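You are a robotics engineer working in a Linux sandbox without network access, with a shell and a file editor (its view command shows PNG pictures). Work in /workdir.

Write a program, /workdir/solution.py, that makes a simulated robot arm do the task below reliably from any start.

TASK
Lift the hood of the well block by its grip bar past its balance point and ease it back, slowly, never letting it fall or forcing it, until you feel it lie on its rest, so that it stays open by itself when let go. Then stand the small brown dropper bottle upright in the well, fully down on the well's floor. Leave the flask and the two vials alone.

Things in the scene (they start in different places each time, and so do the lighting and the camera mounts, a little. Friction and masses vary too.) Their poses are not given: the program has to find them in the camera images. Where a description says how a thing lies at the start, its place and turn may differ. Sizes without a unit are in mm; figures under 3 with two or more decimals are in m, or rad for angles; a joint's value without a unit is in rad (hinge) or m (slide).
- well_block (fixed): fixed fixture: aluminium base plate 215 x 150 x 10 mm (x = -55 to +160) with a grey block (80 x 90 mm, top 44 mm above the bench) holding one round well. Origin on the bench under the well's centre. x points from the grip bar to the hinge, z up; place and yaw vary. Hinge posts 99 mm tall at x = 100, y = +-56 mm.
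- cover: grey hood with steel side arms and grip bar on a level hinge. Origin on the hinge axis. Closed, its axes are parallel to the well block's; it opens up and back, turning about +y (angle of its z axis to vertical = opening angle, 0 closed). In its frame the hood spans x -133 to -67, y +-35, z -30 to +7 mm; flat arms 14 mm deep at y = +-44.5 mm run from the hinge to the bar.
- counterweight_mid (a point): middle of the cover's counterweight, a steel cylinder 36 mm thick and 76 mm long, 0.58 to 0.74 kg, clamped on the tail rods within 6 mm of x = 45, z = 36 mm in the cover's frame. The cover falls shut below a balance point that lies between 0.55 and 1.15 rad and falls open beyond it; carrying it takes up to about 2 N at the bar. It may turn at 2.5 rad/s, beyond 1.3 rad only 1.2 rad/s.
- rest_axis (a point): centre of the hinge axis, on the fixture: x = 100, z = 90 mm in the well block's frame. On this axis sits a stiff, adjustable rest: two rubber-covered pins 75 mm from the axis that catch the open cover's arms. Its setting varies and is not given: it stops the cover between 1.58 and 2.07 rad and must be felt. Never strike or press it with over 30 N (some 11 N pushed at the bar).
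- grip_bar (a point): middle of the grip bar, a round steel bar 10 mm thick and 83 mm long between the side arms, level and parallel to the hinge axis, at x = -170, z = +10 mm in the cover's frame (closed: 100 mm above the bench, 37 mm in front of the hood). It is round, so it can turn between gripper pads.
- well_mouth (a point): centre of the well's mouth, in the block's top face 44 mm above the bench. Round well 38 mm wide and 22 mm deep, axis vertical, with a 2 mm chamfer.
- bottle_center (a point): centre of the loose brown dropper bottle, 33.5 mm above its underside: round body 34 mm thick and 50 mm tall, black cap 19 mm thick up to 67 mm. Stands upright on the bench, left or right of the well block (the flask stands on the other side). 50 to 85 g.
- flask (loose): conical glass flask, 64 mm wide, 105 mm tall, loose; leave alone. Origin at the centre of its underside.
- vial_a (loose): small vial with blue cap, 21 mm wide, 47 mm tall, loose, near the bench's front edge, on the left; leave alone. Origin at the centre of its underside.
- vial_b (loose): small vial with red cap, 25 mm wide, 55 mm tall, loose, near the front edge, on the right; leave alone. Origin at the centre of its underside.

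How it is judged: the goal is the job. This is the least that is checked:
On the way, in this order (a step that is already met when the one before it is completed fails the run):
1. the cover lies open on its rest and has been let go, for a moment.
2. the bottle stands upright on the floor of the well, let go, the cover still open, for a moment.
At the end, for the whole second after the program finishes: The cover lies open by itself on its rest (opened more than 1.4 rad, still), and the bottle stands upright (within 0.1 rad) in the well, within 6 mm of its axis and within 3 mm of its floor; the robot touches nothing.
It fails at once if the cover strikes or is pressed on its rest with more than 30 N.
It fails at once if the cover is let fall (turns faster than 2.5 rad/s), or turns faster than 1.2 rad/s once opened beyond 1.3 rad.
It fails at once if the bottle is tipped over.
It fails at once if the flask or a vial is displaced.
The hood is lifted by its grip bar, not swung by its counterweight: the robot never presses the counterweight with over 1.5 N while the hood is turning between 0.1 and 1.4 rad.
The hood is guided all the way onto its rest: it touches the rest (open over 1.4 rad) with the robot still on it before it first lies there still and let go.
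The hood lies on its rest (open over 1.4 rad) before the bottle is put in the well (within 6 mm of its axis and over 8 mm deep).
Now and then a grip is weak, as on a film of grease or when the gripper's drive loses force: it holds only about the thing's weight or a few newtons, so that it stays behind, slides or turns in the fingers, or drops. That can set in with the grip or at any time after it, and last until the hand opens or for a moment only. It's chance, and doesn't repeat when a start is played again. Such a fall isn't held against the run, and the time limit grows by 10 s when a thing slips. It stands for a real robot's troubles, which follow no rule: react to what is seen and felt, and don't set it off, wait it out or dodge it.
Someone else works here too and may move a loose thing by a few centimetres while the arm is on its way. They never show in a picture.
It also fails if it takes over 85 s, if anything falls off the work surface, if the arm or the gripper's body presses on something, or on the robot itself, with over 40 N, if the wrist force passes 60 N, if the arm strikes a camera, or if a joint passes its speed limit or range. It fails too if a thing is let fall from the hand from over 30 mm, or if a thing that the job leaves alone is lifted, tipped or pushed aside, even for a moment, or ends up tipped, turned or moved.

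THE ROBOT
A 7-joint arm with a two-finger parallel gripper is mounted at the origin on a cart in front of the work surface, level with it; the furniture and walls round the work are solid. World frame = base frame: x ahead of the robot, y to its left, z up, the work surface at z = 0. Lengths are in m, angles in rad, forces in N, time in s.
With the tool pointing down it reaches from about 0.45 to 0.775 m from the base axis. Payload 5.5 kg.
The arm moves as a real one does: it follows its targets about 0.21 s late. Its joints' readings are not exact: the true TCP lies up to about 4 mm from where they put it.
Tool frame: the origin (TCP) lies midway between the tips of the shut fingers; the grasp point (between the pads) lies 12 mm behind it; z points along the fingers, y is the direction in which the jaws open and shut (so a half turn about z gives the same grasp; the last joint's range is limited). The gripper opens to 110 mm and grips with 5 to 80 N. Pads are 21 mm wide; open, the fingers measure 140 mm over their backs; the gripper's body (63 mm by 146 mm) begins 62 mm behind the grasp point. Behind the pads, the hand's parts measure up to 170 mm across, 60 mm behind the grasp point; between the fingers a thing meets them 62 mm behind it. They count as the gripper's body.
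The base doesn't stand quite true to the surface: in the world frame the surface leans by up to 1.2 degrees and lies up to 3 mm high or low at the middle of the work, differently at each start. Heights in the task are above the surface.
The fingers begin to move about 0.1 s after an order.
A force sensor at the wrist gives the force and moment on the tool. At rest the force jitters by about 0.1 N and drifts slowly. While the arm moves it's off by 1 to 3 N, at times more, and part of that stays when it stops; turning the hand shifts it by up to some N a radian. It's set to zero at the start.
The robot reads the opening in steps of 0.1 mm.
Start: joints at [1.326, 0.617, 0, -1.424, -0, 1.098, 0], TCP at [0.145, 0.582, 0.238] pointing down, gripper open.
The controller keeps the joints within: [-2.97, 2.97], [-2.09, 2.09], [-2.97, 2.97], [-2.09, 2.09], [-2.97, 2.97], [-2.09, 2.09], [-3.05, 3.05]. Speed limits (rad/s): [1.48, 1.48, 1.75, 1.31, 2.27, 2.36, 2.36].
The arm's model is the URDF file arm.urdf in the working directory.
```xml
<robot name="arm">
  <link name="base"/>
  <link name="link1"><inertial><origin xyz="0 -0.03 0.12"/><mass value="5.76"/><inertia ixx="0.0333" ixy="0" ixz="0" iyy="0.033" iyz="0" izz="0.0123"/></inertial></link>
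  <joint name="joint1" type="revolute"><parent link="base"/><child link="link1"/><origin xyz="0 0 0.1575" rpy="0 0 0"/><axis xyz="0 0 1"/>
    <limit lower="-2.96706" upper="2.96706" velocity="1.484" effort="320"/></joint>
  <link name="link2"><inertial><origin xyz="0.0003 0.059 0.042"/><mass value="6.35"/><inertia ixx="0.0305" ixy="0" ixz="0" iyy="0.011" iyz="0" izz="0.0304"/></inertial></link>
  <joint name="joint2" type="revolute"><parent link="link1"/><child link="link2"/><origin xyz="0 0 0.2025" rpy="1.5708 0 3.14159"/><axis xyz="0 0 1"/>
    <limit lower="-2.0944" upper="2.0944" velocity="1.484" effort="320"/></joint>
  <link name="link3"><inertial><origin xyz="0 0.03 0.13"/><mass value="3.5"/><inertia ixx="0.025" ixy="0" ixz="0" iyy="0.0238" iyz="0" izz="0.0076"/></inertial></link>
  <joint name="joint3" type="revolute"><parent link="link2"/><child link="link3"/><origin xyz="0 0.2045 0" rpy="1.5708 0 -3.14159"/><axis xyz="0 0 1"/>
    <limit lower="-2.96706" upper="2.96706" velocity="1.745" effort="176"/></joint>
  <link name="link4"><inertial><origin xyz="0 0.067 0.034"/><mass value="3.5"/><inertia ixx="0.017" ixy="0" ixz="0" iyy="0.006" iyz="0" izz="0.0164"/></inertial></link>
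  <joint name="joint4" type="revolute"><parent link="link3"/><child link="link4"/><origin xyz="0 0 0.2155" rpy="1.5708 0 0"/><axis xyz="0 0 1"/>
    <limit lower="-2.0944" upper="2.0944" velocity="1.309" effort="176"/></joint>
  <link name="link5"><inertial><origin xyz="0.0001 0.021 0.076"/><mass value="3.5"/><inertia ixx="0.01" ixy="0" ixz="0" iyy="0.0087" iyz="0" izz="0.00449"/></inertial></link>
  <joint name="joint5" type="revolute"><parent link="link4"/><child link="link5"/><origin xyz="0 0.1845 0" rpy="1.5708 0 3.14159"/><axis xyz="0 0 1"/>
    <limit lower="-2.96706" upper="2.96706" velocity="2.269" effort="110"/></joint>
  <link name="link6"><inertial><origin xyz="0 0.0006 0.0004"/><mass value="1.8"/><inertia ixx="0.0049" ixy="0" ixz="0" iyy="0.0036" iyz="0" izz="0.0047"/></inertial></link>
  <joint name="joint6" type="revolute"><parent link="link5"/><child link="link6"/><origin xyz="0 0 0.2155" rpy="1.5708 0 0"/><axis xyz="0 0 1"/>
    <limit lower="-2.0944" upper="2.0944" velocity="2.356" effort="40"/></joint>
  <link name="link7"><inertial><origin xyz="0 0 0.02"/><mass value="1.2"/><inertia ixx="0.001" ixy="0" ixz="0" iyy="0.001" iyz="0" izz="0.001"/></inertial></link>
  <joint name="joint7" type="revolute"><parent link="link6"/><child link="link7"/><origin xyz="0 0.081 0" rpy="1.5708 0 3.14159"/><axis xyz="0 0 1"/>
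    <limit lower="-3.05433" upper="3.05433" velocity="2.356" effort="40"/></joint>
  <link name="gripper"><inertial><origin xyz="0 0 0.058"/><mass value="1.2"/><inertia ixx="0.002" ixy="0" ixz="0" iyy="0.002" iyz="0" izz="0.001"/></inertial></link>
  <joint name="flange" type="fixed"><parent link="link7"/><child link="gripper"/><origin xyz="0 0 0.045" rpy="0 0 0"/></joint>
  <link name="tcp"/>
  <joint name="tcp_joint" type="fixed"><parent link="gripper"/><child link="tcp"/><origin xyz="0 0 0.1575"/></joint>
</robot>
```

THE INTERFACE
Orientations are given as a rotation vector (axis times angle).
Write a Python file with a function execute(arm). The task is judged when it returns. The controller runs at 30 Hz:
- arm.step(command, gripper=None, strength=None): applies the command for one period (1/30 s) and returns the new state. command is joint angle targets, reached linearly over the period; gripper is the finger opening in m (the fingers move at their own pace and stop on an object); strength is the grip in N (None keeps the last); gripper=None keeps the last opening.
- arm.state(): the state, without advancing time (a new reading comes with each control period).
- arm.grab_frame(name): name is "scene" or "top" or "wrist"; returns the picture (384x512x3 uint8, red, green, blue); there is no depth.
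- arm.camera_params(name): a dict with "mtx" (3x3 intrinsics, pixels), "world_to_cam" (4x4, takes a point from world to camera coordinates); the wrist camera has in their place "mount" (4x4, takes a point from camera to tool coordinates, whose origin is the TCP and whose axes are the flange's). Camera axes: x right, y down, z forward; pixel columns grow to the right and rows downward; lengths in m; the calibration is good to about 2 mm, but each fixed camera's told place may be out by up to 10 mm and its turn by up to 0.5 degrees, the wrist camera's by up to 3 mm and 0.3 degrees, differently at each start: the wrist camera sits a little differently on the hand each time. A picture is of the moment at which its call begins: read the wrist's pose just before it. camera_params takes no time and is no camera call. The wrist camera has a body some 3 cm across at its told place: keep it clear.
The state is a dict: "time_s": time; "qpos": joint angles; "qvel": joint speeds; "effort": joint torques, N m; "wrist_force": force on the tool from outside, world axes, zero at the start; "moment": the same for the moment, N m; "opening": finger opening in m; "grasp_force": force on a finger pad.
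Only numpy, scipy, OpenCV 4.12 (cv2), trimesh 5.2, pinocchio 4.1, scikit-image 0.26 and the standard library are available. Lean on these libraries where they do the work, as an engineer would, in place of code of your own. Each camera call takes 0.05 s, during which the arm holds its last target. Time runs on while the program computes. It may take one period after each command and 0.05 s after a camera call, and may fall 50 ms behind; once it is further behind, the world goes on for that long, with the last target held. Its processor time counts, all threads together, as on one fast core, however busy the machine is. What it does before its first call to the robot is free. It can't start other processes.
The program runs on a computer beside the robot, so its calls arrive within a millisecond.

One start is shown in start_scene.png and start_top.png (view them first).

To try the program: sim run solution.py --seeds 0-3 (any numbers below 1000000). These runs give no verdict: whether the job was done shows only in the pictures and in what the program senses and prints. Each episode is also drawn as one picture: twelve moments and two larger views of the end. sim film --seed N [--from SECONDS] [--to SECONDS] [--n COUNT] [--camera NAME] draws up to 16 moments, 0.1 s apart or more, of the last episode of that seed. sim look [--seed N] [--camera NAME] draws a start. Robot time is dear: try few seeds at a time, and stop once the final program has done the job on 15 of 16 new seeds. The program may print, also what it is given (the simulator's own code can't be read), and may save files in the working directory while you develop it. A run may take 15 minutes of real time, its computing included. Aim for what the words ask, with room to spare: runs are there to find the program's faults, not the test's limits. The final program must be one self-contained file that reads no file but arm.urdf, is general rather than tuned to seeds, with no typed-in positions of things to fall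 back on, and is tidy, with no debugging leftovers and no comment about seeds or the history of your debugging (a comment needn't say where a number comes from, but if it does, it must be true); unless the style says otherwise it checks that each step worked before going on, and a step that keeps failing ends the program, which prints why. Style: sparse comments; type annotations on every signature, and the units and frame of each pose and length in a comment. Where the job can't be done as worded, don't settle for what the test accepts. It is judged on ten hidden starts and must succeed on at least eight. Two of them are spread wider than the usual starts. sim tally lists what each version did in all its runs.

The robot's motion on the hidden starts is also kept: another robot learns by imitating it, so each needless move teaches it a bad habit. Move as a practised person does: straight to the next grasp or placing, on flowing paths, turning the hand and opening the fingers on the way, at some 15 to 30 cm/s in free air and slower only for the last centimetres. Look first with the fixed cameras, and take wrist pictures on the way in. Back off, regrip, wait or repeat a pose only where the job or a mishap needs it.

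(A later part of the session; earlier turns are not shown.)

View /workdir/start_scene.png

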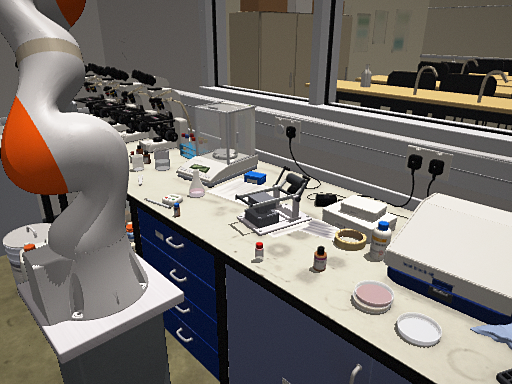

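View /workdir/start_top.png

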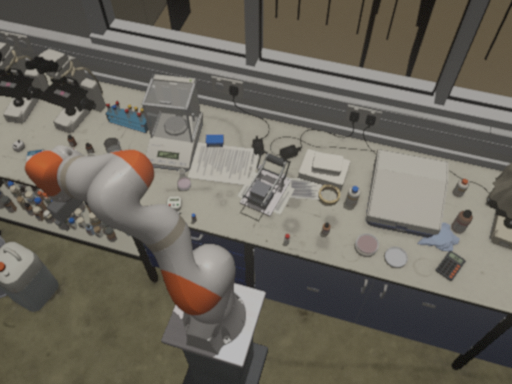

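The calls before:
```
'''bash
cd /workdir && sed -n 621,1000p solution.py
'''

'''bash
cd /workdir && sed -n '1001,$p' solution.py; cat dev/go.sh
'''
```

```text
        for _ in range(round(seconds / PERIOD)):
            self.step(self.aim)

    def settle(self, within: float) -> None:
        """Let the arm catch up with its aim to within a distance (m)."""
        for _ in range(15):
            if np.linalg.norm(self.hand[:3, 3] - self.aim[:3]) < within:
                return
            self.hold(PERIOD)

    def grip(self, strength: float) -> None:
        """Shut the fingers with a force (N) and wait until they bear on something."""
        self.fingers(0.0, strength)
        for _ in range(18):
            self.hold(PERIOD)
            if self.grip_came_back():
                return

    def halt(self) -> None:
        """Stop where the arm is, not where it was told to be."""
        self.step(np.r_[self.hand[:3, 3], self.aim[3:]])

    def wrist_view(self) -> View:
        hand = hand_at(np.array(self.state["qpos"]) - self.picture_lag * np.array(self.state["qvel"]))
        matrix = self.arm.camera_params("wrist")["mtx"]
        self.owed = CAMERA_TIME
        return View(self.arm.grab_frame("wrist"), matrix, hand @ self.mount, placed(finger_model(self.opening), hand))

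    def fixed_views(self) -> list[View]:
        views = []
        for name, shift in self.camera_shifts.items():
            told = self.arm.camera_params(name)
            camera = pose(shift) @ np.linalg.inv(told["world_to_cam"])
            views.append(View(self.arm.grab_frame(name), told["mtx"], camera, []))
        return views

    def calibrate_mount(self) -> None:
        """Correct the wrist camera's mount by where it sees the finger pads."""
        view = self.wrist_view()
        view.camera, view.screens = self.mount, []
        trials = grid(*[span(0.005, 0.001)] * 3, [0], [0], [0])
        seen, found = fit_edges(view, finger_model(self.opening), np.eye(4), [0.003] * 6, 0.001, trials)
        if found > 0.45:
            self.mount = np.linalg.inv(seen) @ self.mount


def route(start: Array, vias: Sequence[Array], goal: Array, straight: float = 0.0, count: int = 120) -> Array:
    """Aims on a spline from one aim to another, drawn by world via points (m).

    The hand's turn is over before the last straight stretch (m).
    """
    points = np.vstack([start[:3], *vias, goal[:3]])
    degree = min(3, len(points) - 1)
    knots = np.r_[[0] * degree, np.linspace(0, 1, len(points) - degree + 1), [1] * degree]
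    path = BSpline(knots, points, degree)(np.linspace(0, 1, count))
    lengths = arc_lengths(path)
    share = ramp(lengths, 0, max(lengths[-1] - straight, lengths[-1] / 2, 1e-6))
    return np.c_[path, start[3:] + np.outer(share ** 2 * (3 - 2 * share), goal[3:] - start[3:])]


def arc_lengths(path: Array) -> Array:
    return np.r_[0, np.cumsum(np.linalg.norm(np.diff(path[:, :3], axis=0), axis=1))]


class Glide:
    """Follows a route, whose goal may be corrected on the way; iterating yields the length (m) left."""

    def __init__(self, robot: Robot, aims: Array, speed: float = 0.27, end_speed: float = 0.025) -> None:
        self.robot, self.aims, self.end_speed = robot, aims, end_speed
        self.lengths = arc_lengths(aims)
        turning = np.linalg.norm(np.diff(aims[:, 3:], axis=0), axis=1) / (np.diff(self.lengths) + 1e-9)
        self.speeds = np.minimum(speed, 1.3 / (maximum_filter(turning, 15) + 1e-9))  # m/s along the route
        self.goal = aims[-1].copy()
        robot.owed = 0.0

    def __iter__(self) -> Iterator[float]:
        done, speed, offset, drift = 0.0, 0.0, np.zeros(6), np.zeros(6)
        limits = np.array([0.12, 0.12, 0.12, 0.4, 0.4, 1.2])  # m/s and rad/s
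        while True:
            left, pending = self.lengths[-1] - done, self.goal - self.aims[-1] - offset
            due = np.abs(pending / limits).max()  # s still needed for the correction
            if left <= 0 and due < 0.003:
                return
            period = self.robot.tick()
            allowed = min(np.interp(done, self.lengths[1:], self.speeds), self.end_speed + 2.8 * left)
            if due > 0.04:
                allowed = min(allowed, max(left - 0.05, 0) / (due + 0.15))
            speed = np.clip(allowed, speed - 1.2 * period, speed + 0.7 * period)
            done = min(self.lengths[-1], done + speed * period)
            drift += 0.5 * (np.clip(6 * pending, -limits, limits) - drift)
            offset += drift * PERIOD
            self.robot.step(np.array([np.interp(done, self.lengths, column) for column in self.aims.T]) + offset)
            yield self.lengths[-1] - done

    def run(self) -> None:
        for _ in self:
            pass


class Give:
    """Turns a force (N) into a displacement (m) along it, so that the stiff arm yields."""

    def __init__(self, slack: float, limit: float) -> None:
        self.slack, self.limit, self.total = slack, limit, 0.0

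    def __call__(self, force: float) -> float:
        excess = force - np.clip(force, -self.slack, self.slack)
        self.total = np.clip(self.total + 0.00055 * excess * PERIOD, -self.limit, self.limit)
        return self.total + 0.00006 * excess


def due_now(marks: list[float], value: float) -> bool:
    """Whether a falling value has passed any of its marks; those are struck off."""
    count = len(marks)
    marks[:] = [mark for mark in marks if mark <= value]
    return len(marks) < count


# The job

class Swing:
    """Leads the gripped bar along its arc, yielding to forces across the arc."""

    def __init__(self, job: Job, tilts: tuple[float, float]) -> None:
        self.job, self.robot, self.tilts = job, job.robot, tilts  # tilts in rad, at the arc's two ends
        self.hinge, self.axis = apply(job.block, HINGE), job.block[:3, 1]  # m, world; direction
        self.zero = job.robot.force
        self.outward, self.sideways = Give(0.8, 0.025), Give(1.5, 0.004)
        self.angle = 0.0  # rad, as ordered

    @property
    def radial(self) -> Array:
        return unit(self.robot.hand[:3, 3] - self.hinge)

    @property
    def strain(self) -> float:
        """Force (N) on the hand away from the hinge."""
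        return float((self.robot.force - self.zero) @ self.radial)

    @property
    def resistance(self) -> float:
        """Force (N) on the hand against opening."""
        return float((self.zero - self.robot.force) @ np.cross(self.axis, self.radial))

    @property
    def lost(self) -> bool:
        return self.robot.opening < 0.005

    @property
    def askew(self) -> bool:
        return bool(self.outward.total > 0.006)

    def advance(self, rate: float, eased: float = 0.0) -> None:
        """Go on for one period at a rate (rad/s), holding back along the arc by eased (m)."""
        self.angle += rate * self.robot.tick()
        aim = self.job.bar_aim(self.angle - eased / BAR_RADIUS, np.interp(self.angle, (0.2, 1.5), self.tilts))
        aim[:3] += self.outward(self.strain) * unit(aim[:3] - self.hinge)
        aim[:3] += self.sideways((self.robot.force - self.zero) @ self.axis) * self.axis
        self.robot.step(aim)

    def shut(self) -> None:
        """Ease the cover back down until it is felt to lie shut."""
        rate = 0.0
        while self.angle > 0 and not self.lost and not (self.angle < 0.2 and self.resistance < -2):
            rate = min(rate + 1.2 * PERIOD, np.clip(3 * (self.angle - 0.12), 0.06, 0.4))
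            self.advance(-rate)
        self.robot.halt()


class Job:
    def __init__(self, robot: Robot) -> None:
        """Take stock with the fixed cameras, which are aligned with each other by the fixture."""
        self.robot = robot
        robot.calibrate_mount()
        views = robot.fixed_views()
        self.block, sightings = find_block(views)  # world pose
        for name, view, place in zip(robot.camera_shifts, views, sightings):
            robot.camera_shifts[name] = self.block[:3, 3] - place
            view.camera = pose(robot.camera_shifts[name]) @ view.camera
        self.block_checked = False
        self.angle = 0.0  # rad, the cover's opening
        self.held = np.eye(4)  # the bottle's pose in the hand frame
        self.blocked_yaws: list[float] = []  # rad
        self.bottle = upright_on(find_bottle(views, self.block), Z)  # world pose of its underside, when last free
        self.capped = find_capped(views, self.block, self.bottle[:3, 3])  # m, world
        self.clutter, self.surety = find_clutter(views, self.bottle[:3, 3])  # m, world; 0 to 1
        # The hand turns one way throughout: +1 has the wrist camera left of the bar, -1 right of it.
        self.side = min((1, -1), key=self.side_cost)
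        print("DBG survey", self.bottle[:3, 3].round(3), len(self.capped), self.side)

    @property
    def up(self) -> Array:
        return self.block[:3, 2]

    @property
    def facing(self) -> float:
        """The block's yaw (rad)."""
        return azimuth(self.block[:3, 0])

    @property
    def lying(self) -> bool:
        return bool(self.bottle[:3, 2] @ self.up < 0.6)

    @property
    def pivot(self) -> float:
        """The held bottle's tilt (rad) about the line between the pads."""
        return float(np.arctan2(self.held[0, 2], -self.held[2, 2]))

    @property
    def by_body(self) -> bool:
        """Whether the fingers stand at the width of the bottle's body."""
        return abs(self.robot.opening - BOTTLE_WIDTH) < 0.003

    @property
    def dropped(self) -> bool:
        return self.robot.opening < CAP_WIDTH - 0.004

    def refine_block(self, view: View) -> bool:
        solids = base_model() + cover_model(self.angle, traced=self.angle == 0)
        if self.block_checked:
            spread, trials = [0.003] * 3 + [0.004, 0.004, 0.01], grid(*[span(0.004, 0.001)] * 2, *[[0]] * 4)
        else:
            spread = [0.015, 0.015, 0.004, 0.008, 0.008, 0.06]
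            trials = grid(span(0.027, 0.003), span(0.027, 0.003), [0], [0], [0], span(0.09, 0.03))
        block, found = fit_edges(view, solids, self.block, spread, 0.004 if self.block_checked else 0.006, trials)
        print("DBG block", self.robot.state["time_s"], (block[:3, 3] * 1000).round(1).tolist(), pin.log3(block[:3, :3]).round(3), round(found, 2))
        if found > 0.45:
            if self.angle == 0:
                self.shift_survey((block[:3, 3] - self.block[:3, 3]) * (1, 1, 0))
            self.block, self.block_checked = block, True
        return found > 0.45

    def learn_picture_lag(self, sightings: Array) -> None:
        """Find the lag from how the fixed block seemed to shift; rows are its place (m) and the hand's velocity."""
        changes = sightings - sightings.mean(0)
        places, velocities = changes[:, :3], changes[:, 3:]
        lag = float(np.clip((places * velocities).sum() / ((velocities ** 2).sum() + 0.001), 0, 0.03))
        if lag > 0.003:
            self.robot.picture_lag = lag
            self.block[:3, 3] -= lag * sightings[-1, 3:]
        print("DBG lag", round(lag, 4))

    def shift_survey(self, shift: Array) -> None:
        """Move all that the fixed cameras told by a world shift (m)."""
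        for places in (self.bottle[:3, 3], self.capped, self.clutter, *self.robot.camera_shifts.values()):
            places += shift

    def back_off(self, distance: float) -> None:
        """Draw the hand back along its fingers by a distance (m)."""
        robot = self.robot
        goal = np.r_[robot.aim[:3] - distance * robot.hand[:3, 2], robot.aim[3:]]
        Glide(robot, route(robot.aim, [], goal), 0.2, 0.05).run()

    # The cover

    def open_cover(self) -> None:
        robot = self.robot
        tilts = self.bar_tilt([0.0], -1), self.bar_tilt([1.6, 1.85, 2.1], 1)
        for _ in range(TRIES):
            if not self.reach_bar(tilts[0]):
                self.back_off(0.04)
                continue
            on_rest = self.swing_cover(tilts)
            robot.fingers(BAR_GAP)
            robot.hold(0.07 if on_rest else 0.25)
            if on_rest:
                return
            if self.bar_angle() > BALANCE_RANGE[0]:
                self.angle = self.settled_angle()
                if self.angle > 0:
                    print("the cover fell open by itself")
                    return
        raise Failure("the cover could not be guided onto its rest")

    def settled_angle(self) -> float:
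        """Rough opening (rad) of the free cover once the fixed cameras show it shut or on its rest."""
        angles = (0.0, 0.5, 0.8, 1.1, 1.6, 1.7, 1.8, 1.9, 2.0)
        shifts = grid(span(0.02, 0.004), span(0.02, 0.004), [0])
        for _ in range(TRIES):
            self.robot.hold(0.4)
            views = self.robot.fixed_views()
            scores = [sum(likeness(view, base_model() + cover_model(angle), self.block, shifts, 2).max() for view in views)
                      for angle in angles]
            print("DBG seen angle", np.round(scores, 2))
            angle = angles[int(np.argmax(scores))]
            if not 0 < angle < REST_RANGE[0]:
                return angle
        raise Failure("the cover hangs half open")

    def bar_aim(self, angle: float, tilt: float) -> Array:
        """Aim that holds the bar at an opening angle, the fingers tilted away from the robot (rad)."""
        place = apply(self.block @ pose(HINGE, Y * angle), BAR)
        fingers_back = self.block[:3, :3] @ np.array([-np.sin(tilt), 0, np.cos(tilt)])
        # The turning bar rolls toward the fingertips on the pad that carries it, so it is taken deep.
        rolled = 0.004 * min(angle, 1.1) - 0.003
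        return np.r_[place + rolled * fingers_back, lean_of(fingers_back), self.facing + self.side * np.pi / 2]

    def bar_tilt(self, angles: Sequence[float], direction: int) -> float:
        """Least tilt (rad) in one direction that keeps the bar within reach at these opening angles."""
        for tilt in direction * np.arange(0, 0.7, 0.04):
            if all(within_reach(self.bar_aim(angle, tilt)) for angle in angles):
                return float(tilt)
        raise Failure("the grip bar is out of reach")

    def bar_angle(self) -> float:
        """The cover's opening (rad) if its bar is at the grasp point."""
        x, _, z = apply(np.linalg.inv(self.block), self.robot.hand[:3, 3]) - HINGE
        return float(np.arctan2(z, -x) - np.arctan2(BAR[2], -BAR[0]))

    def reach_bar(self, tilt: float) -> bool:
        """Bring the open fingers round the shut cover's bar, the hand tilted by an angle (rad)."""
        robot, goal = self.robot, self.bar_aim(0, tilt)
        start, back = robot.aim, -hand_pose(goal)[:3, 2]
        height = float(np.clip((start[:3] - goal[:3]) @ back, 0.03, 0.13))
        vias = [goal[:3] + height * back, goal[:3] + height / 2 * back]
        if np.linalg.norm(start[:2] - goal[:2]) > 0.25:
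            radius = (np.linalg.norm(start[:2]) + np.linalg.norm(goal[:2])) / 2
            vias.insert(0, np.r_[radius * unit(start[:2] + goal[:2]), start[2]])
        robot.fingers(BAR_GAP)
        glide, marks, zero = Glide(robot, route(start, vias, goal, 0.06)), [0.125, 0.06, 0.012], robot.force
        sightings = []
        for left in glide:
            if left > 0.03:
                zero += 0.3 * (robot.force - zero)
            if due_now(marks, left):
                if self.refine_block(robot.wrist_view()):
                    sightings.append(np.r_[self.block[:3, 3], robot.velocity])
                if not marks and len(sightings) == 3 and not robot.picture_lag:
                    self.learn_picture_lag(np.array(sightings))
                glide.goal = self.bar_aim(0, tilt)
            if (len(marks) < 2 and not self.block_checked) or np.linalg.norm(robot.force - zero) > 8:
                print("the grip bar is not where it was expected")
                robot.halt()
                return False
        robot.settle(0.001)
        return True

    def swing_cover(self, tilts: tuple[float, float]) -> bool:
        """Grip the bar and lead it along its arc until the rest is felt; tilts (rad) at the arc's ends."""
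        robot = self.robot
        swing = Swing(self, tilts)
        robot.grip(BAR_GRIP)
        rate = usual = press = 0.0
        marks, sightings, felt = [-1.3, -1.42], [], 0
        creep_from = REST_RANGE[0] - 0.05
        while swing.angle < REST_RANGE[1] + 0.1:
            if swing.lost:
                print("the grip bar slipped out of the fingers")
                robot.halt()
                return False
            if swing.askew and swing.angle < BALANCE_RANGE[1]:
                print("the grip bar has slid to the fingertips")
                swing.shut()
                return False
            resistance = swing.resistance
            if swing.angle < creep_from:
                usual += 0.15 * np.clip(resistance - usual, -2, 2)
                rate = min(rate + 1.2 * PERIOD, np.interp(swing.angle, (1.1, 1.4), (0.6, 0.42)),
                           np.interp(abs(swing.strain), (8, 20), (0.6, 0.05)), CREEP + 3.5 * (creep_from - swing.angle))
                if swing.angle > 1.5 and resistance - usual > 3.5:
                    swing.angle = creep_from = self.bar_angle() - 0.005
                elif swing.angle > 0.15 and resistance > 12:
                    robot.halt()
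                    raise Failure("something blocks the cover before its rest")
            else:
                press = resistance - usual
                usual += 0.05 * np.clip(press, -0.5, 0.5) * (press < 1)
                rate = CREEP * np.clip(1 - press / 3, -1, 1)
                pried_open = robot.opening > 0.013 and resistance > 0
                felt = felt + 1 if press > 2 or pried_open else 0
                if felt >= 8:
                    self.angle = self.bar_angle()
                    print("DBG felt", robot.state["time_s"], round(self.angle, 3), np.round([x or 0 for x in sightings], 3), round(swing.outward.total, 4))
                    return True
            swing.advance(rate, eased=0.00015 * max(press - 0.8, 0))
            if due_now(marks, -swing.angle):
                # Sight only tells where to slow down, and only if two pictures agree.
                sightings.append(sight_rest(robot.wrist_view(), self.block, self.bar_angle()))
                if not marks and None not in sightings and np.ptp(sightings) < 0.05:
                    margin = np.interp(min(sightings), REST_RANGE, (0.035, 0.07))
```

```text
                    creep_from = max(creep_from, min(*sightings, REST_RANGE[1]) - margin)
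        raise Failure("no rest was felt within its range")

    def check_cover_open(self) -> None:
        _, found = fit_edges(self.robot.wrist_view(), cover_model(self.angle), self.block, [0.003] * 3 + [0.02] * 3, 0.005)
        print("DBG stays", round(found, 2))
        if found < 0.3 and self.settled_angle() == 0:
            raise Failure("the cover did not stay open")

    # The bottle

    def stand_bottle(self) -> None:
        self.bottle = upright_on(ground(self.block, self.bottle[None, :3, 3])[0], self.up)
        for attempt in range(2 * TRIES):
            if self.pick_bottle(leaving_bar=attempt == 0):
                if self.lying:
                    self.right_bottle()
                elif self.carry_bottle() and self.seat_bottle():
                    return
            if self.recover_bottle():
                return
        raise Failure("the bottle could not be stood in the well")

    def obstacles(self) -> Array:
        """World points (m) on the capped things and on the fixture once open."""
        angle = self.angle or REST_RANGE[0]
        fixture = wire_points(base_model() + cover_model(angle) + rest_model(angle))
        return np.vstack([apply(self.block, fixture), self.capped])

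    def best_route(self, routes: list[tuple[list[Array], Array, float]], solids: list[Solid]) -> Array:
        """The first of some routes (vias, goal, straight end) that keeps hand-frame solids clear, or the best."""
        obstacles, costs = self.obstacles(), []
        for vias, goal, straight in routes:
            aims, joints, misses = route(self.robot.aim, vias, goal, straight, 24), self.robot.joints, []
            for aim in aims:
                before, (joints, miss) = joints, solve(aim, joints)
                misses.append(miss * (miss > 0.001) + 0.1 * max(np.abs(joints - before).max() - 0.5, 0))
            room = clearance(solids, np.array([hand_pose(aim) for aim in aims]), obstacles)
            short = np.maximum(0.016 - room, 0) + misses
            costs.append(arc_lengths(aims)[-1] + 10 * short.sum())
            print("DBG route", round(costs[-1], 3), room[3:-3].min().round(3), max(misses))
            if not short[3:-3].any():
                break
        return route(self.robot.aim, *routes[int(np.argmin(costs))])

    def well_yaw(self, side: int) -> float:
        """Yaw (rad) with the wrist camera toward the robot and the hand's flat side nearly facing the hood."""
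        square = self.facing + side * np.pi
        short = side * (square - azimuth(self.block[:3, 3])) - LAST_JOINT + 0.02
        return square - side * float(np.clip(short, 0, 0.4 + 1.5 * max(self.angle - REST_RANGE[0], 0)))

    def holding_aim(self, place: Array, yaw: float) -> Array:
        """Aim at a yaw (rad) that has the held bottle upright with its underside at a world place (m)."""
        turn = (hand_pose(np.r_[0, 0, 0, lean_of(self.up), yaw]) @ pose(turn=Y * self.pivot))[:3, :3]
        return np.r_[place - turn @ (self.held[:3, 3] * (1, 0, 1)), lean_of(-turn[:, 2]), yaw]

    def well_aim(self, height: float) -> Array:
        """Aim that has the held bottle's underside on the well's axis at a height (m, block frame)."""
        return self.holding_aim(apply(self.block, height * Z), self.well_yaw(self.side))

    def grasp_aim(self, yaw: float) -> Array:
        """Aim at a yaw (rad) that has the pads on the bottle's body, slanting in over the cap if it lies."""
        if self.lying:
            place = apply(self.bottle, 0.032 * Z) + 0.004 * self.up
            slants = [np.r_[place, lean_of(self.up + slope * self.bottle[:3, 2]), yaw] for slope in (0.7, 0.55, 0.4)]
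            return next(filter(within_reach, slants), slants[-1])
        return np.r_[apply(self.bottle, BOTTLE_GRASP * Z), lean_of(self.bottle[:3, 2]), yaw]

    def grasp_costs(self, side: int, from_yaw: float) -> tuple[Array, Array]:
        """Yaws (rad) for gripping the bottle, with costs for nearing its neighbours and for turning."""
        turns = LAST_JOINT - 0.02 + np.arange(0.24, -2.7, -0.12)
        yaws = azimuth(self.bottle[:3, 3]) + side * turns
        frames = np.array([hand_pose(self.grasp_aim(yaw)) for yaw in yaws])
        room = clearance(hand_model(BOTTLE_GAP, self.robot.mount), frames, self.obstacles())
        towards = (self.clutter - self.bottle[:3, 3])[:, :2]
        nearness = self.surety * ramp(np.linalg.norm(towards, axis=1), 0.085, 0.04)
        crowding = (frames[:, :2, 1] @ unit(towards).T) ** 2 @ nearness
        cameras = (frames @ self.robot.mount)[:, None, :2, 3]
        under_camera = ramp(np.linalg.norm(cameras - self.clutter[:, :2], axis=2), 0.045, 0.02) @ self.surety
        turning = np.abs(yaws - from_yaw) + np.abs(yaws - self.well_yaw(side))
        costs = (200 * np.maximum(0.03 - room, 0) + 0.2 * (crowding - crowding.min()) / max(1.0, np.ptp(crowding) / 5)
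                 + np.minimum(0.015 * under_camera, 0.5) + 0.3 * turning - 0.1 * turns + 2 * np.maximum(turns - LAST_JOINT, 0))
        for yaw in self.blocked_yaws:
            costs += 5 * np.cos(yaws - yaw) ** 2
        print("DBG yaw", side, yaws[costs.argmin()].round(2), costs.min().round(2), room[costs.argmin()].round(3), under_camera[costs.argmin()].round(), crowding[costs.argmin()].round(1), crowding.min().round(1))
        return yaws, costs

    def side_cost(self, side: int) -> float:
        bar_yaw = self.facing + side * np.pi / 2
        swing = max(abs(self.well_yaw(side) - azimuth(self.block[:3, 3])) - LAST_JOINT, 0)
        return float(self.grasp_costs(side, bar_yaw)[1].min() + 0.25 * abs(bar_yaw - self.robot.aim[5]) + 2 * swing)

    def grasp_yaw(self) -> float:
        if self.lying:
            outward = azimuth(self.bottle[:3, 3])
            return outward + (azimuth(self.bottle[:3, 2]) - outward + np.pi) % (2 * np.pi) - np.pi
        yaws, costs = self.grasp_costs(self.side, self.robot.aim[5])
        return float(yaws[costs.argmin()])

    def track_bottle(self, view: View) -> bool:
        """Update the free bottle's pose from a wrist picture; it may have been moved."""
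        shifts = grid(span(0.09, 0.003), span(0.09, 0.003), [0]) @ self.block[:3, :3].T
        bottle, score = fit_bottle(view, [(self.bottle[:3, 3] + shifts, self.bottle[:3, 2])], 0.05 if self.lying else 0.002)
        print("DBG bottle", self.robot.state["time_s"], (bottle[:3, 3] * 1000).round(1).tolist(), round(score, 2))
        if score > 0.4:
            self.bottle = bottle
        return score > 0.4

    def route_to_bottle(self, goal: Array) -> Array:
        start, back = self.robot.aim, -self.robot.hand[:3, 2]
        above = -hand_pose(goal)[:3, 2] * float(np.clip(start[2] - goal[2], 0.06, 0.13))
        arrive = [goal[:3] + above, goal[:3] + above / 2]
        if np.linalg.norm(start[:2] - goal[:2]) < 0.07 and not self.lying:
            return route(start, arrive, goal, 0.05)
        leave = [start[:3] + 0.025 * back, start[:3] + 0.05 * back]
        middle = np.r_[(start[:2] + 2 * goal[:2]) / 3, leave[1][2]]
        detours = [middle - front * self.block[:3, 0] + rise * Z for front, rise in ((0, 0), (0.06, 0.01), (0.12, 0.03))]
        return self.best_route([([*leave, detour, *arrive], goal, 0.08) for detour in detours],
                               hand_model(BAR_GAP, self.robot.mount))

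    def pick_bottle(self, leaving_bar: bool) -> bool:
        """Go to the bottle, following it with the wrist camera, and grip its body."""
        robot, start = self.robot, self.robot.aim[:3]
        glide = Glide(robot, self.route_to_bottle(self.grasp_aim(self.grasp_yaw())))
        marks, zero, planned_for = [0.17, 0.10, 0.05], robot.force, glide.goal[:2].copy()
        for left in glide:
            if leaving_bar and np.linalg.norm(robot.hand[:3, 3] - start) > 0.025:
                leaving_bar = False
                robot.fingers(BOTTLE_GAP)
                self.check_cover_open()
            if left > 0.05:
                zero += 0.3 * (robot.force - zero)
            if due_now(marks, left):
                seen, before = self.track_bottle(robot.wrist_view()), glide.goal[:2]
                glide.goal = self.grasp_aim(glide.goal[5])
                if (len(marks) < 2 and not seen) or (not marks and np.linalg.norm(glide.goal[:2] - before) > 0.007):
                    print("the bottle is not where it was")
                    robot.halt()
                    return False
                if np.linalg.norm(glide.goal[:2] - planned_for) > 0.015:
                    glide.goal[5], planned_for = self.grasp_yaw(), glide.goal[:2]
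            if np.linalg.norm(robot.force - zero) > 7:
                print("the hand met something on its way to the bottle")
                self.blocked_yaws.append(glide.goal[5])
                robot.halt()
                return False
        robot.settle(0.0015)
        robot.grip(BOTTLE_GRIP)
        self.held = np.linalg.inv(robot.hand) @ self.bottle
        self.held[1, 3] = 0
        if not self.by_body:
            print("the fingers did not close on the bottle's body")
            return False
        return True

    def check_hold(self, view: View) -> bool:
        """Update the bottle's pose in the hand from a wrist picture; False if it has slipped."""
        if not self.by_body:
            self.held = pose(CAP_HOLD * Z, X * np.pi)
            return False
        hand = view.camera @ np.linalg.inv(self.robot.mount)
        start = hand @ pose(self.held[:3, 3], Y * (np.pi - self.pivot))
        seen, found = fit_edges(view, bottle_model(), start, [0.002, 0.001, 0.0008, 0.002, 0.003, 0.001], 0.0015)
        if found < 0.65:
            trials = grid(span(0.018, 0.0015), [0], np.arange(-0.024, 0.012, 0.0015), [0], span(0.3, 0.075), [0])
            moved, better = fit_edges(view, bottle_model(), start, [0.01, 0.001, 0.01, 0.002, 0.1, 0.001], 0.0015, trials)
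            if better > found + 0.1:
                seen, found = moved, better
        print("DBG held", self.robot.state["time_s"], (apply(np.linalg.inv(hand), seen[:3, 3]) * 1000).round(1), (hand[:3, 0] @ seen[:3, 2]).round(3), round(found, 2))
        if found < 0.55:
            return True
        self.held = np.linalg.inv(hand) @ seen
        return bool(np.linalg.norm(seen[:3, 3] - start[:3, 3]) < 0.005)

    def sight_well(self) -> None:
        view = self.robot.wrist_view()
        self.check_hold(view)
        view.screens += placed(bottle_model(), self.robot.hand @ self.held)
        self.refine_block(view)

    def route_to_well(self, goal: Array) -> Array:
        start = self.robot.aim
        x, y, _ = apply(np.linalg.inv(self.block), start[:3])
        routes = []
        for rise, ahead in itertools.product((0.028, 0.06), (0.6 * x, min(0.3 * x, 0), -0.04)):
            level = goal[2] + rise
            middle = np.r_[apply(self.block, (ahead, 0.6 * y, 0))[:2], level]
            vias = [np.r_[start[:2], (start[2] + level) / 2], np.r_[start[:2], level], middle,
                    *(goal[:3] + share * rise * self.up for share in (1, 0.8, 0.4))]
            routes.append((vias, goal, 0.06))
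        return self.best_route(routes, hand_model(BOTTLE_WIDTH, self.robot.mount) + placed(bottle_model(), self.held))

    def carry_bottle(self) -> bool:
        """Carry the gripped bottle to just above the well's mouth, watching that it stays put in the hand."""
        robot, start, hover = self.robot, self.robot.aim, WELL_MOUTH + 0.006
        glide = Glide(robot, self.route_to_well(self.well_aim(hover)), 0.24)
        marks, sighted, zero = [glide.lengths[-1] - 0.05, 0.11], False, robot.force
        for left in glide:
            zero += 0.1 * (robot.force - zero)
            if self.dropped:
                print("the bottle slipped out of the fingers")
                robot.halt()
                return False
            if due_now(marks, left) | robot.grip_came_back():
                steady = self.check_hold(robot.wrist_view())
                if not self.by_body and np.linalg.norm(robot.hand[:2, 3] - self.block[:2, 3]) < 0.01:
                    return True
                if not steady and (not self.by_body or np.linalg.norm(robot.aim[:2] - start[:2]) < 0.05):
                    print("the bottle slides in the fingers")
                    self.put_back(start)
                    return False
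                glide.goal = self.well_aim(hover)
            # Sideways motion smears the picture, so the well is sighted once the hand only sinks.
            if not sighted and (left == 0 or (left < 0.025 and np.linalg.norm(robot.velocity[:2]) < 0.02)):
                sighted = True
                self.sight_well()
                glide.goal = self.well_aim(hover)
            if np.linalg.norm(robot.force - zero) > 9:
                print("the bottle met something on its way")
                robot.halt()
                self.back_off(0.02)
                self.check_hold(robot.wrist_view())
                Glide(robot, route(robot.aim, [self.well_aim(hover + 0.03)[:3]], self.well_aim(hover)), 0.1).run()
                break
        return True

    def feel_down(self, floor: Array) -> tuple[float, Array]:
        """Lower the held bottle toward a world place (m) until it bears on something.

        Returns the underside's height (m) above that place and the sideways push (N, world) felt on the way.
        """
        robot, start, zero = self.robot, self.robot.aim, self.robot.force
        axes, gives = self.block[:3, :3].T, [Give(1.0, 0.005), Give(1.0, 0.005)]
        sunk, felt, push = 0.0, 0, np.zeros(3)
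        robot.fingers(0.0, BOTTLE_GRIP / 2)
        for _ in range(round(6 / PERIOD)):
            if robot.grip_came_back():
                self.check_hold(robot.wrist_view())
            height, ordered = ((apply(hand, self.held[:3, 3]) - floor) @ self.up
                               for hand in (robot.hand, hand_pose(robot.aim)))
            force = axes @ (robot.force - zero)
            if np.linalg.norm(force) < 1.5:
                zero += 0.05 * (robot.force - zero)
            felt = felt + 1 if force[2] > 2.5 else 0
            if felt >= (4 if height < 0.004 else 12) or height < (-0.005 if self.by_body else -0.012) or self.dropped:
                break
            if force[2] > 2.5 and np.linalg.norm(force[:2]) > np.linalg.norm(push):
                push = force[:2] @ axes[:2]
            sunk += np.clip(3.5 * ordered + 0.001, 0.004, 0.028) * np.clip(1 - force[2] / 5, -0.3, 1) * robot.tick()
            shift = [gives[0](force[0]), gives[1](force[1]), 0.00004 * max(force[2] - 2, 0) - sunk]
            robot.step(start + np.r_[shift @ axes, 0, 0, 0])
        print("DBG down", robot.state["time_s"], round(height, 4), felt, push.round(1))
        return float(height), push

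    def put_back(self, gripped_at: Array) -> None:
        """Stand the slipping bottle where it was taken at an aim."""
        robot, place = self.robot, self.bottle[:3, 3].copy()
        place[2] = max(place[2], apply(hand_pose(gripped_at), self.held[:3, 3])[2])
        robot.halt()
        goal = self.holding_aim(place + 0.012 * self.up, gripped_at[5])
        level = max(robot.aim[2], goal[2]) + min(np.linalg.norm(robot.aim[:2] - goal[:2]), 0.05)
        Glide(robot, route(robot.aim, [np.r_[robot.aim[:2], level], np.r_[goal[:2], level]], goal, 0.03), 0.2).run()
        self.feel_down(place)

    def right_bottle(self) -> None:
        """Turn the lying bottle, now gripped, upright and stand it where it lay."""
        robot, start = self.robot, self.robot.aim
        place = ground(self.block, start[None, :3])[0]
        goals = [self.holding_aim(place + 0.008 * self.up, start[5] + turn) for turn in sorted(span(3, 0.3), key=abs)]
        routes = [([start[:3] + 0.13 * Z, goal[:3] + 0.12 * Z], goal, 0.04) for goal in goals]
        Glide(robot, self.best_route(routes, hand_model(BOTTLE_WIDTH, robot.mount)), 0.15).run()
        self.feel_down(place)
        self.bottle = upright_on(apply(robot.hand, self.held[:3, 3]), self.up)
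        self.let_go()
        goal = self.grasp_aim(self.grasp_yaw()) + np.r_[0.08 * Z, 0, 0, 0]
        Glide(robot, route(robot.aim, [np.r_[robot.aim[:2], goal[2] + 0.02]], goal), 0.15).run()

    def let_go(self) -> None:
        """Open the fingers and draw them back past the bottle's cap."""
        self.robot.fingers(BOTTLE_GAP)
        self.robot.hold(0.15)
        self.back_off(0.06)

    def seat_bottle(self) -> bool:
        """Lower the bottle to the well's floor, let go and see that it stands there."""
        robot = self.robot
        for _ in range(TRIES):
            height, push = self.feel_down(apply(self.block, WELL_FLOOR * Z))
            if not self.by_body:
                print("the bottle slipped over the well")
                return False
            if height < 0.006:
                self.let_go()
                return self.seen_in_well(robot.wrist_view())
            self.check_hold(robot.wrist_view())
            if apply(np.linalg.inv(self.block) @ robot.hand, self.held[:3, 3])[2] < WELL_FLOOR + 0.004:
                continue
            print("the bottle caught on the well's mouth")
            Glide(robot, route(robot.aim, [], self.well_aim(WELL_MOUTH + 0.005))).run()
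            robot.settle(0.001)
            self.sight_well()
            nudged = self.well_aim(WELL_MOUTH + 0.003) + np.r_[0.001 * unit(push), 0, 0, 0]
            Glide(robot, route(robot.aim, [], nudged)).run()
        raise Failure("the bottle will not go down into the well")

    def seen_in_well(self, view: View) -> bool:
        """Whether a wrist picture shows the bottle upright on the well's floor."""
        view = View(view.image, view.matrix, view.camera, view.screens + placed(base_model(), self.block))
        trials = grid(*[span(0.003, 0.001)] * 2, [0], [0], [0], [0])
        bottle, found = fit_edges(view, bottle_model(), self.block @ pose(WELL_FLOOR * Z),
                                  [0.002] * 3 + [0.02] * 3, 0.0015, trials)
        score = bottle_likeness(view, bottle[None, :3, 3], self.up)[0]
        print("DBG final", (apply(np.linalg.inv(self.block), bottle[:3, 3]) * 1000).round(1), round(found, 2), round(score, 2))
        return found > 0.55 and score > 0.4

    def recover_bottle(self) -> bool:
        """After a mishap, free the fingers and find the bottle anew; True if it stands in the well."""
        robot = self.robot
        robot.fingers(BOTTLE_GAP)
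        robot.hold(0.3)
        rise = max(self.bottle[2, 3] + 0.1 - robot.aim[2], 0)
        for distance in (rise, 0.13):
            if distance > 0.005:
                self.back_off(distance)
            robot.settle(0.002)
            view = robot.wrist_view()
            if self.seen_in_well(view):
                return True
            if self.locate_bottle(view):
                return False
        self.bottle = upright_on(find_bottle(robot.fixed_views(), self.block), self.up)
        return False

    def locate_bottle(self, view: View) -> bool:
        """Look below the hand for the bottle: standing, leaning in the well's mouth, or lying."""
        places = ground(self.block, self.robot.hand[:3, 3] + grid(span(0.2, 0.005), span(0.2, 0.005), [0]))
        places = places[view.shows(view.project(places))]
        mouth = apply(self.block, grid(span(0.008, 0.002), span(0.008, 0.002), [0.036, 0.04]))
        ways = [self.block[:3, :3] @ (np.cos(a), np.sin(a), 0) for a in np.arange(0, 2 * np.pi, np.pi / 12)]
        fits = [fit_bottle(view, [(places, self.up)])]
        if fits[0][1] < 0.75:
            fits += [fit_bottle(view, [(mouth, unit(self.up + lean * way)) for lean in (0.2, 0.4) for way in ways], 0.1),
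                     fit_bottle(view, [(places + BOTTLE_WIDTH / 2 * self.up, way) for way in ways], 0.1)]
        print("DBG locate", [((f[0][:3, 3] * 1000).round(), f[0][:3, 2].round(2), round(f[1], 2)) for f in fits])
        bottle, score = max(fits, key=lambda fit: fit[1])
        if score > 0.5:
            self.bottle = bottle
        return score > 0.5


def execute(arm: Any) -> None:
    try:
        job = Job(Robot(arm))
        job.open_cover()
        job.stand_bottle()
        print("done: the cover lies on its rest and the bottle stands in the well")
    except Failure as failure:
        print(f"stopped: {failure}")
cat solution.py dev/log.py > dev/logged.py; sim run dev/logged.py --seeds $1
```

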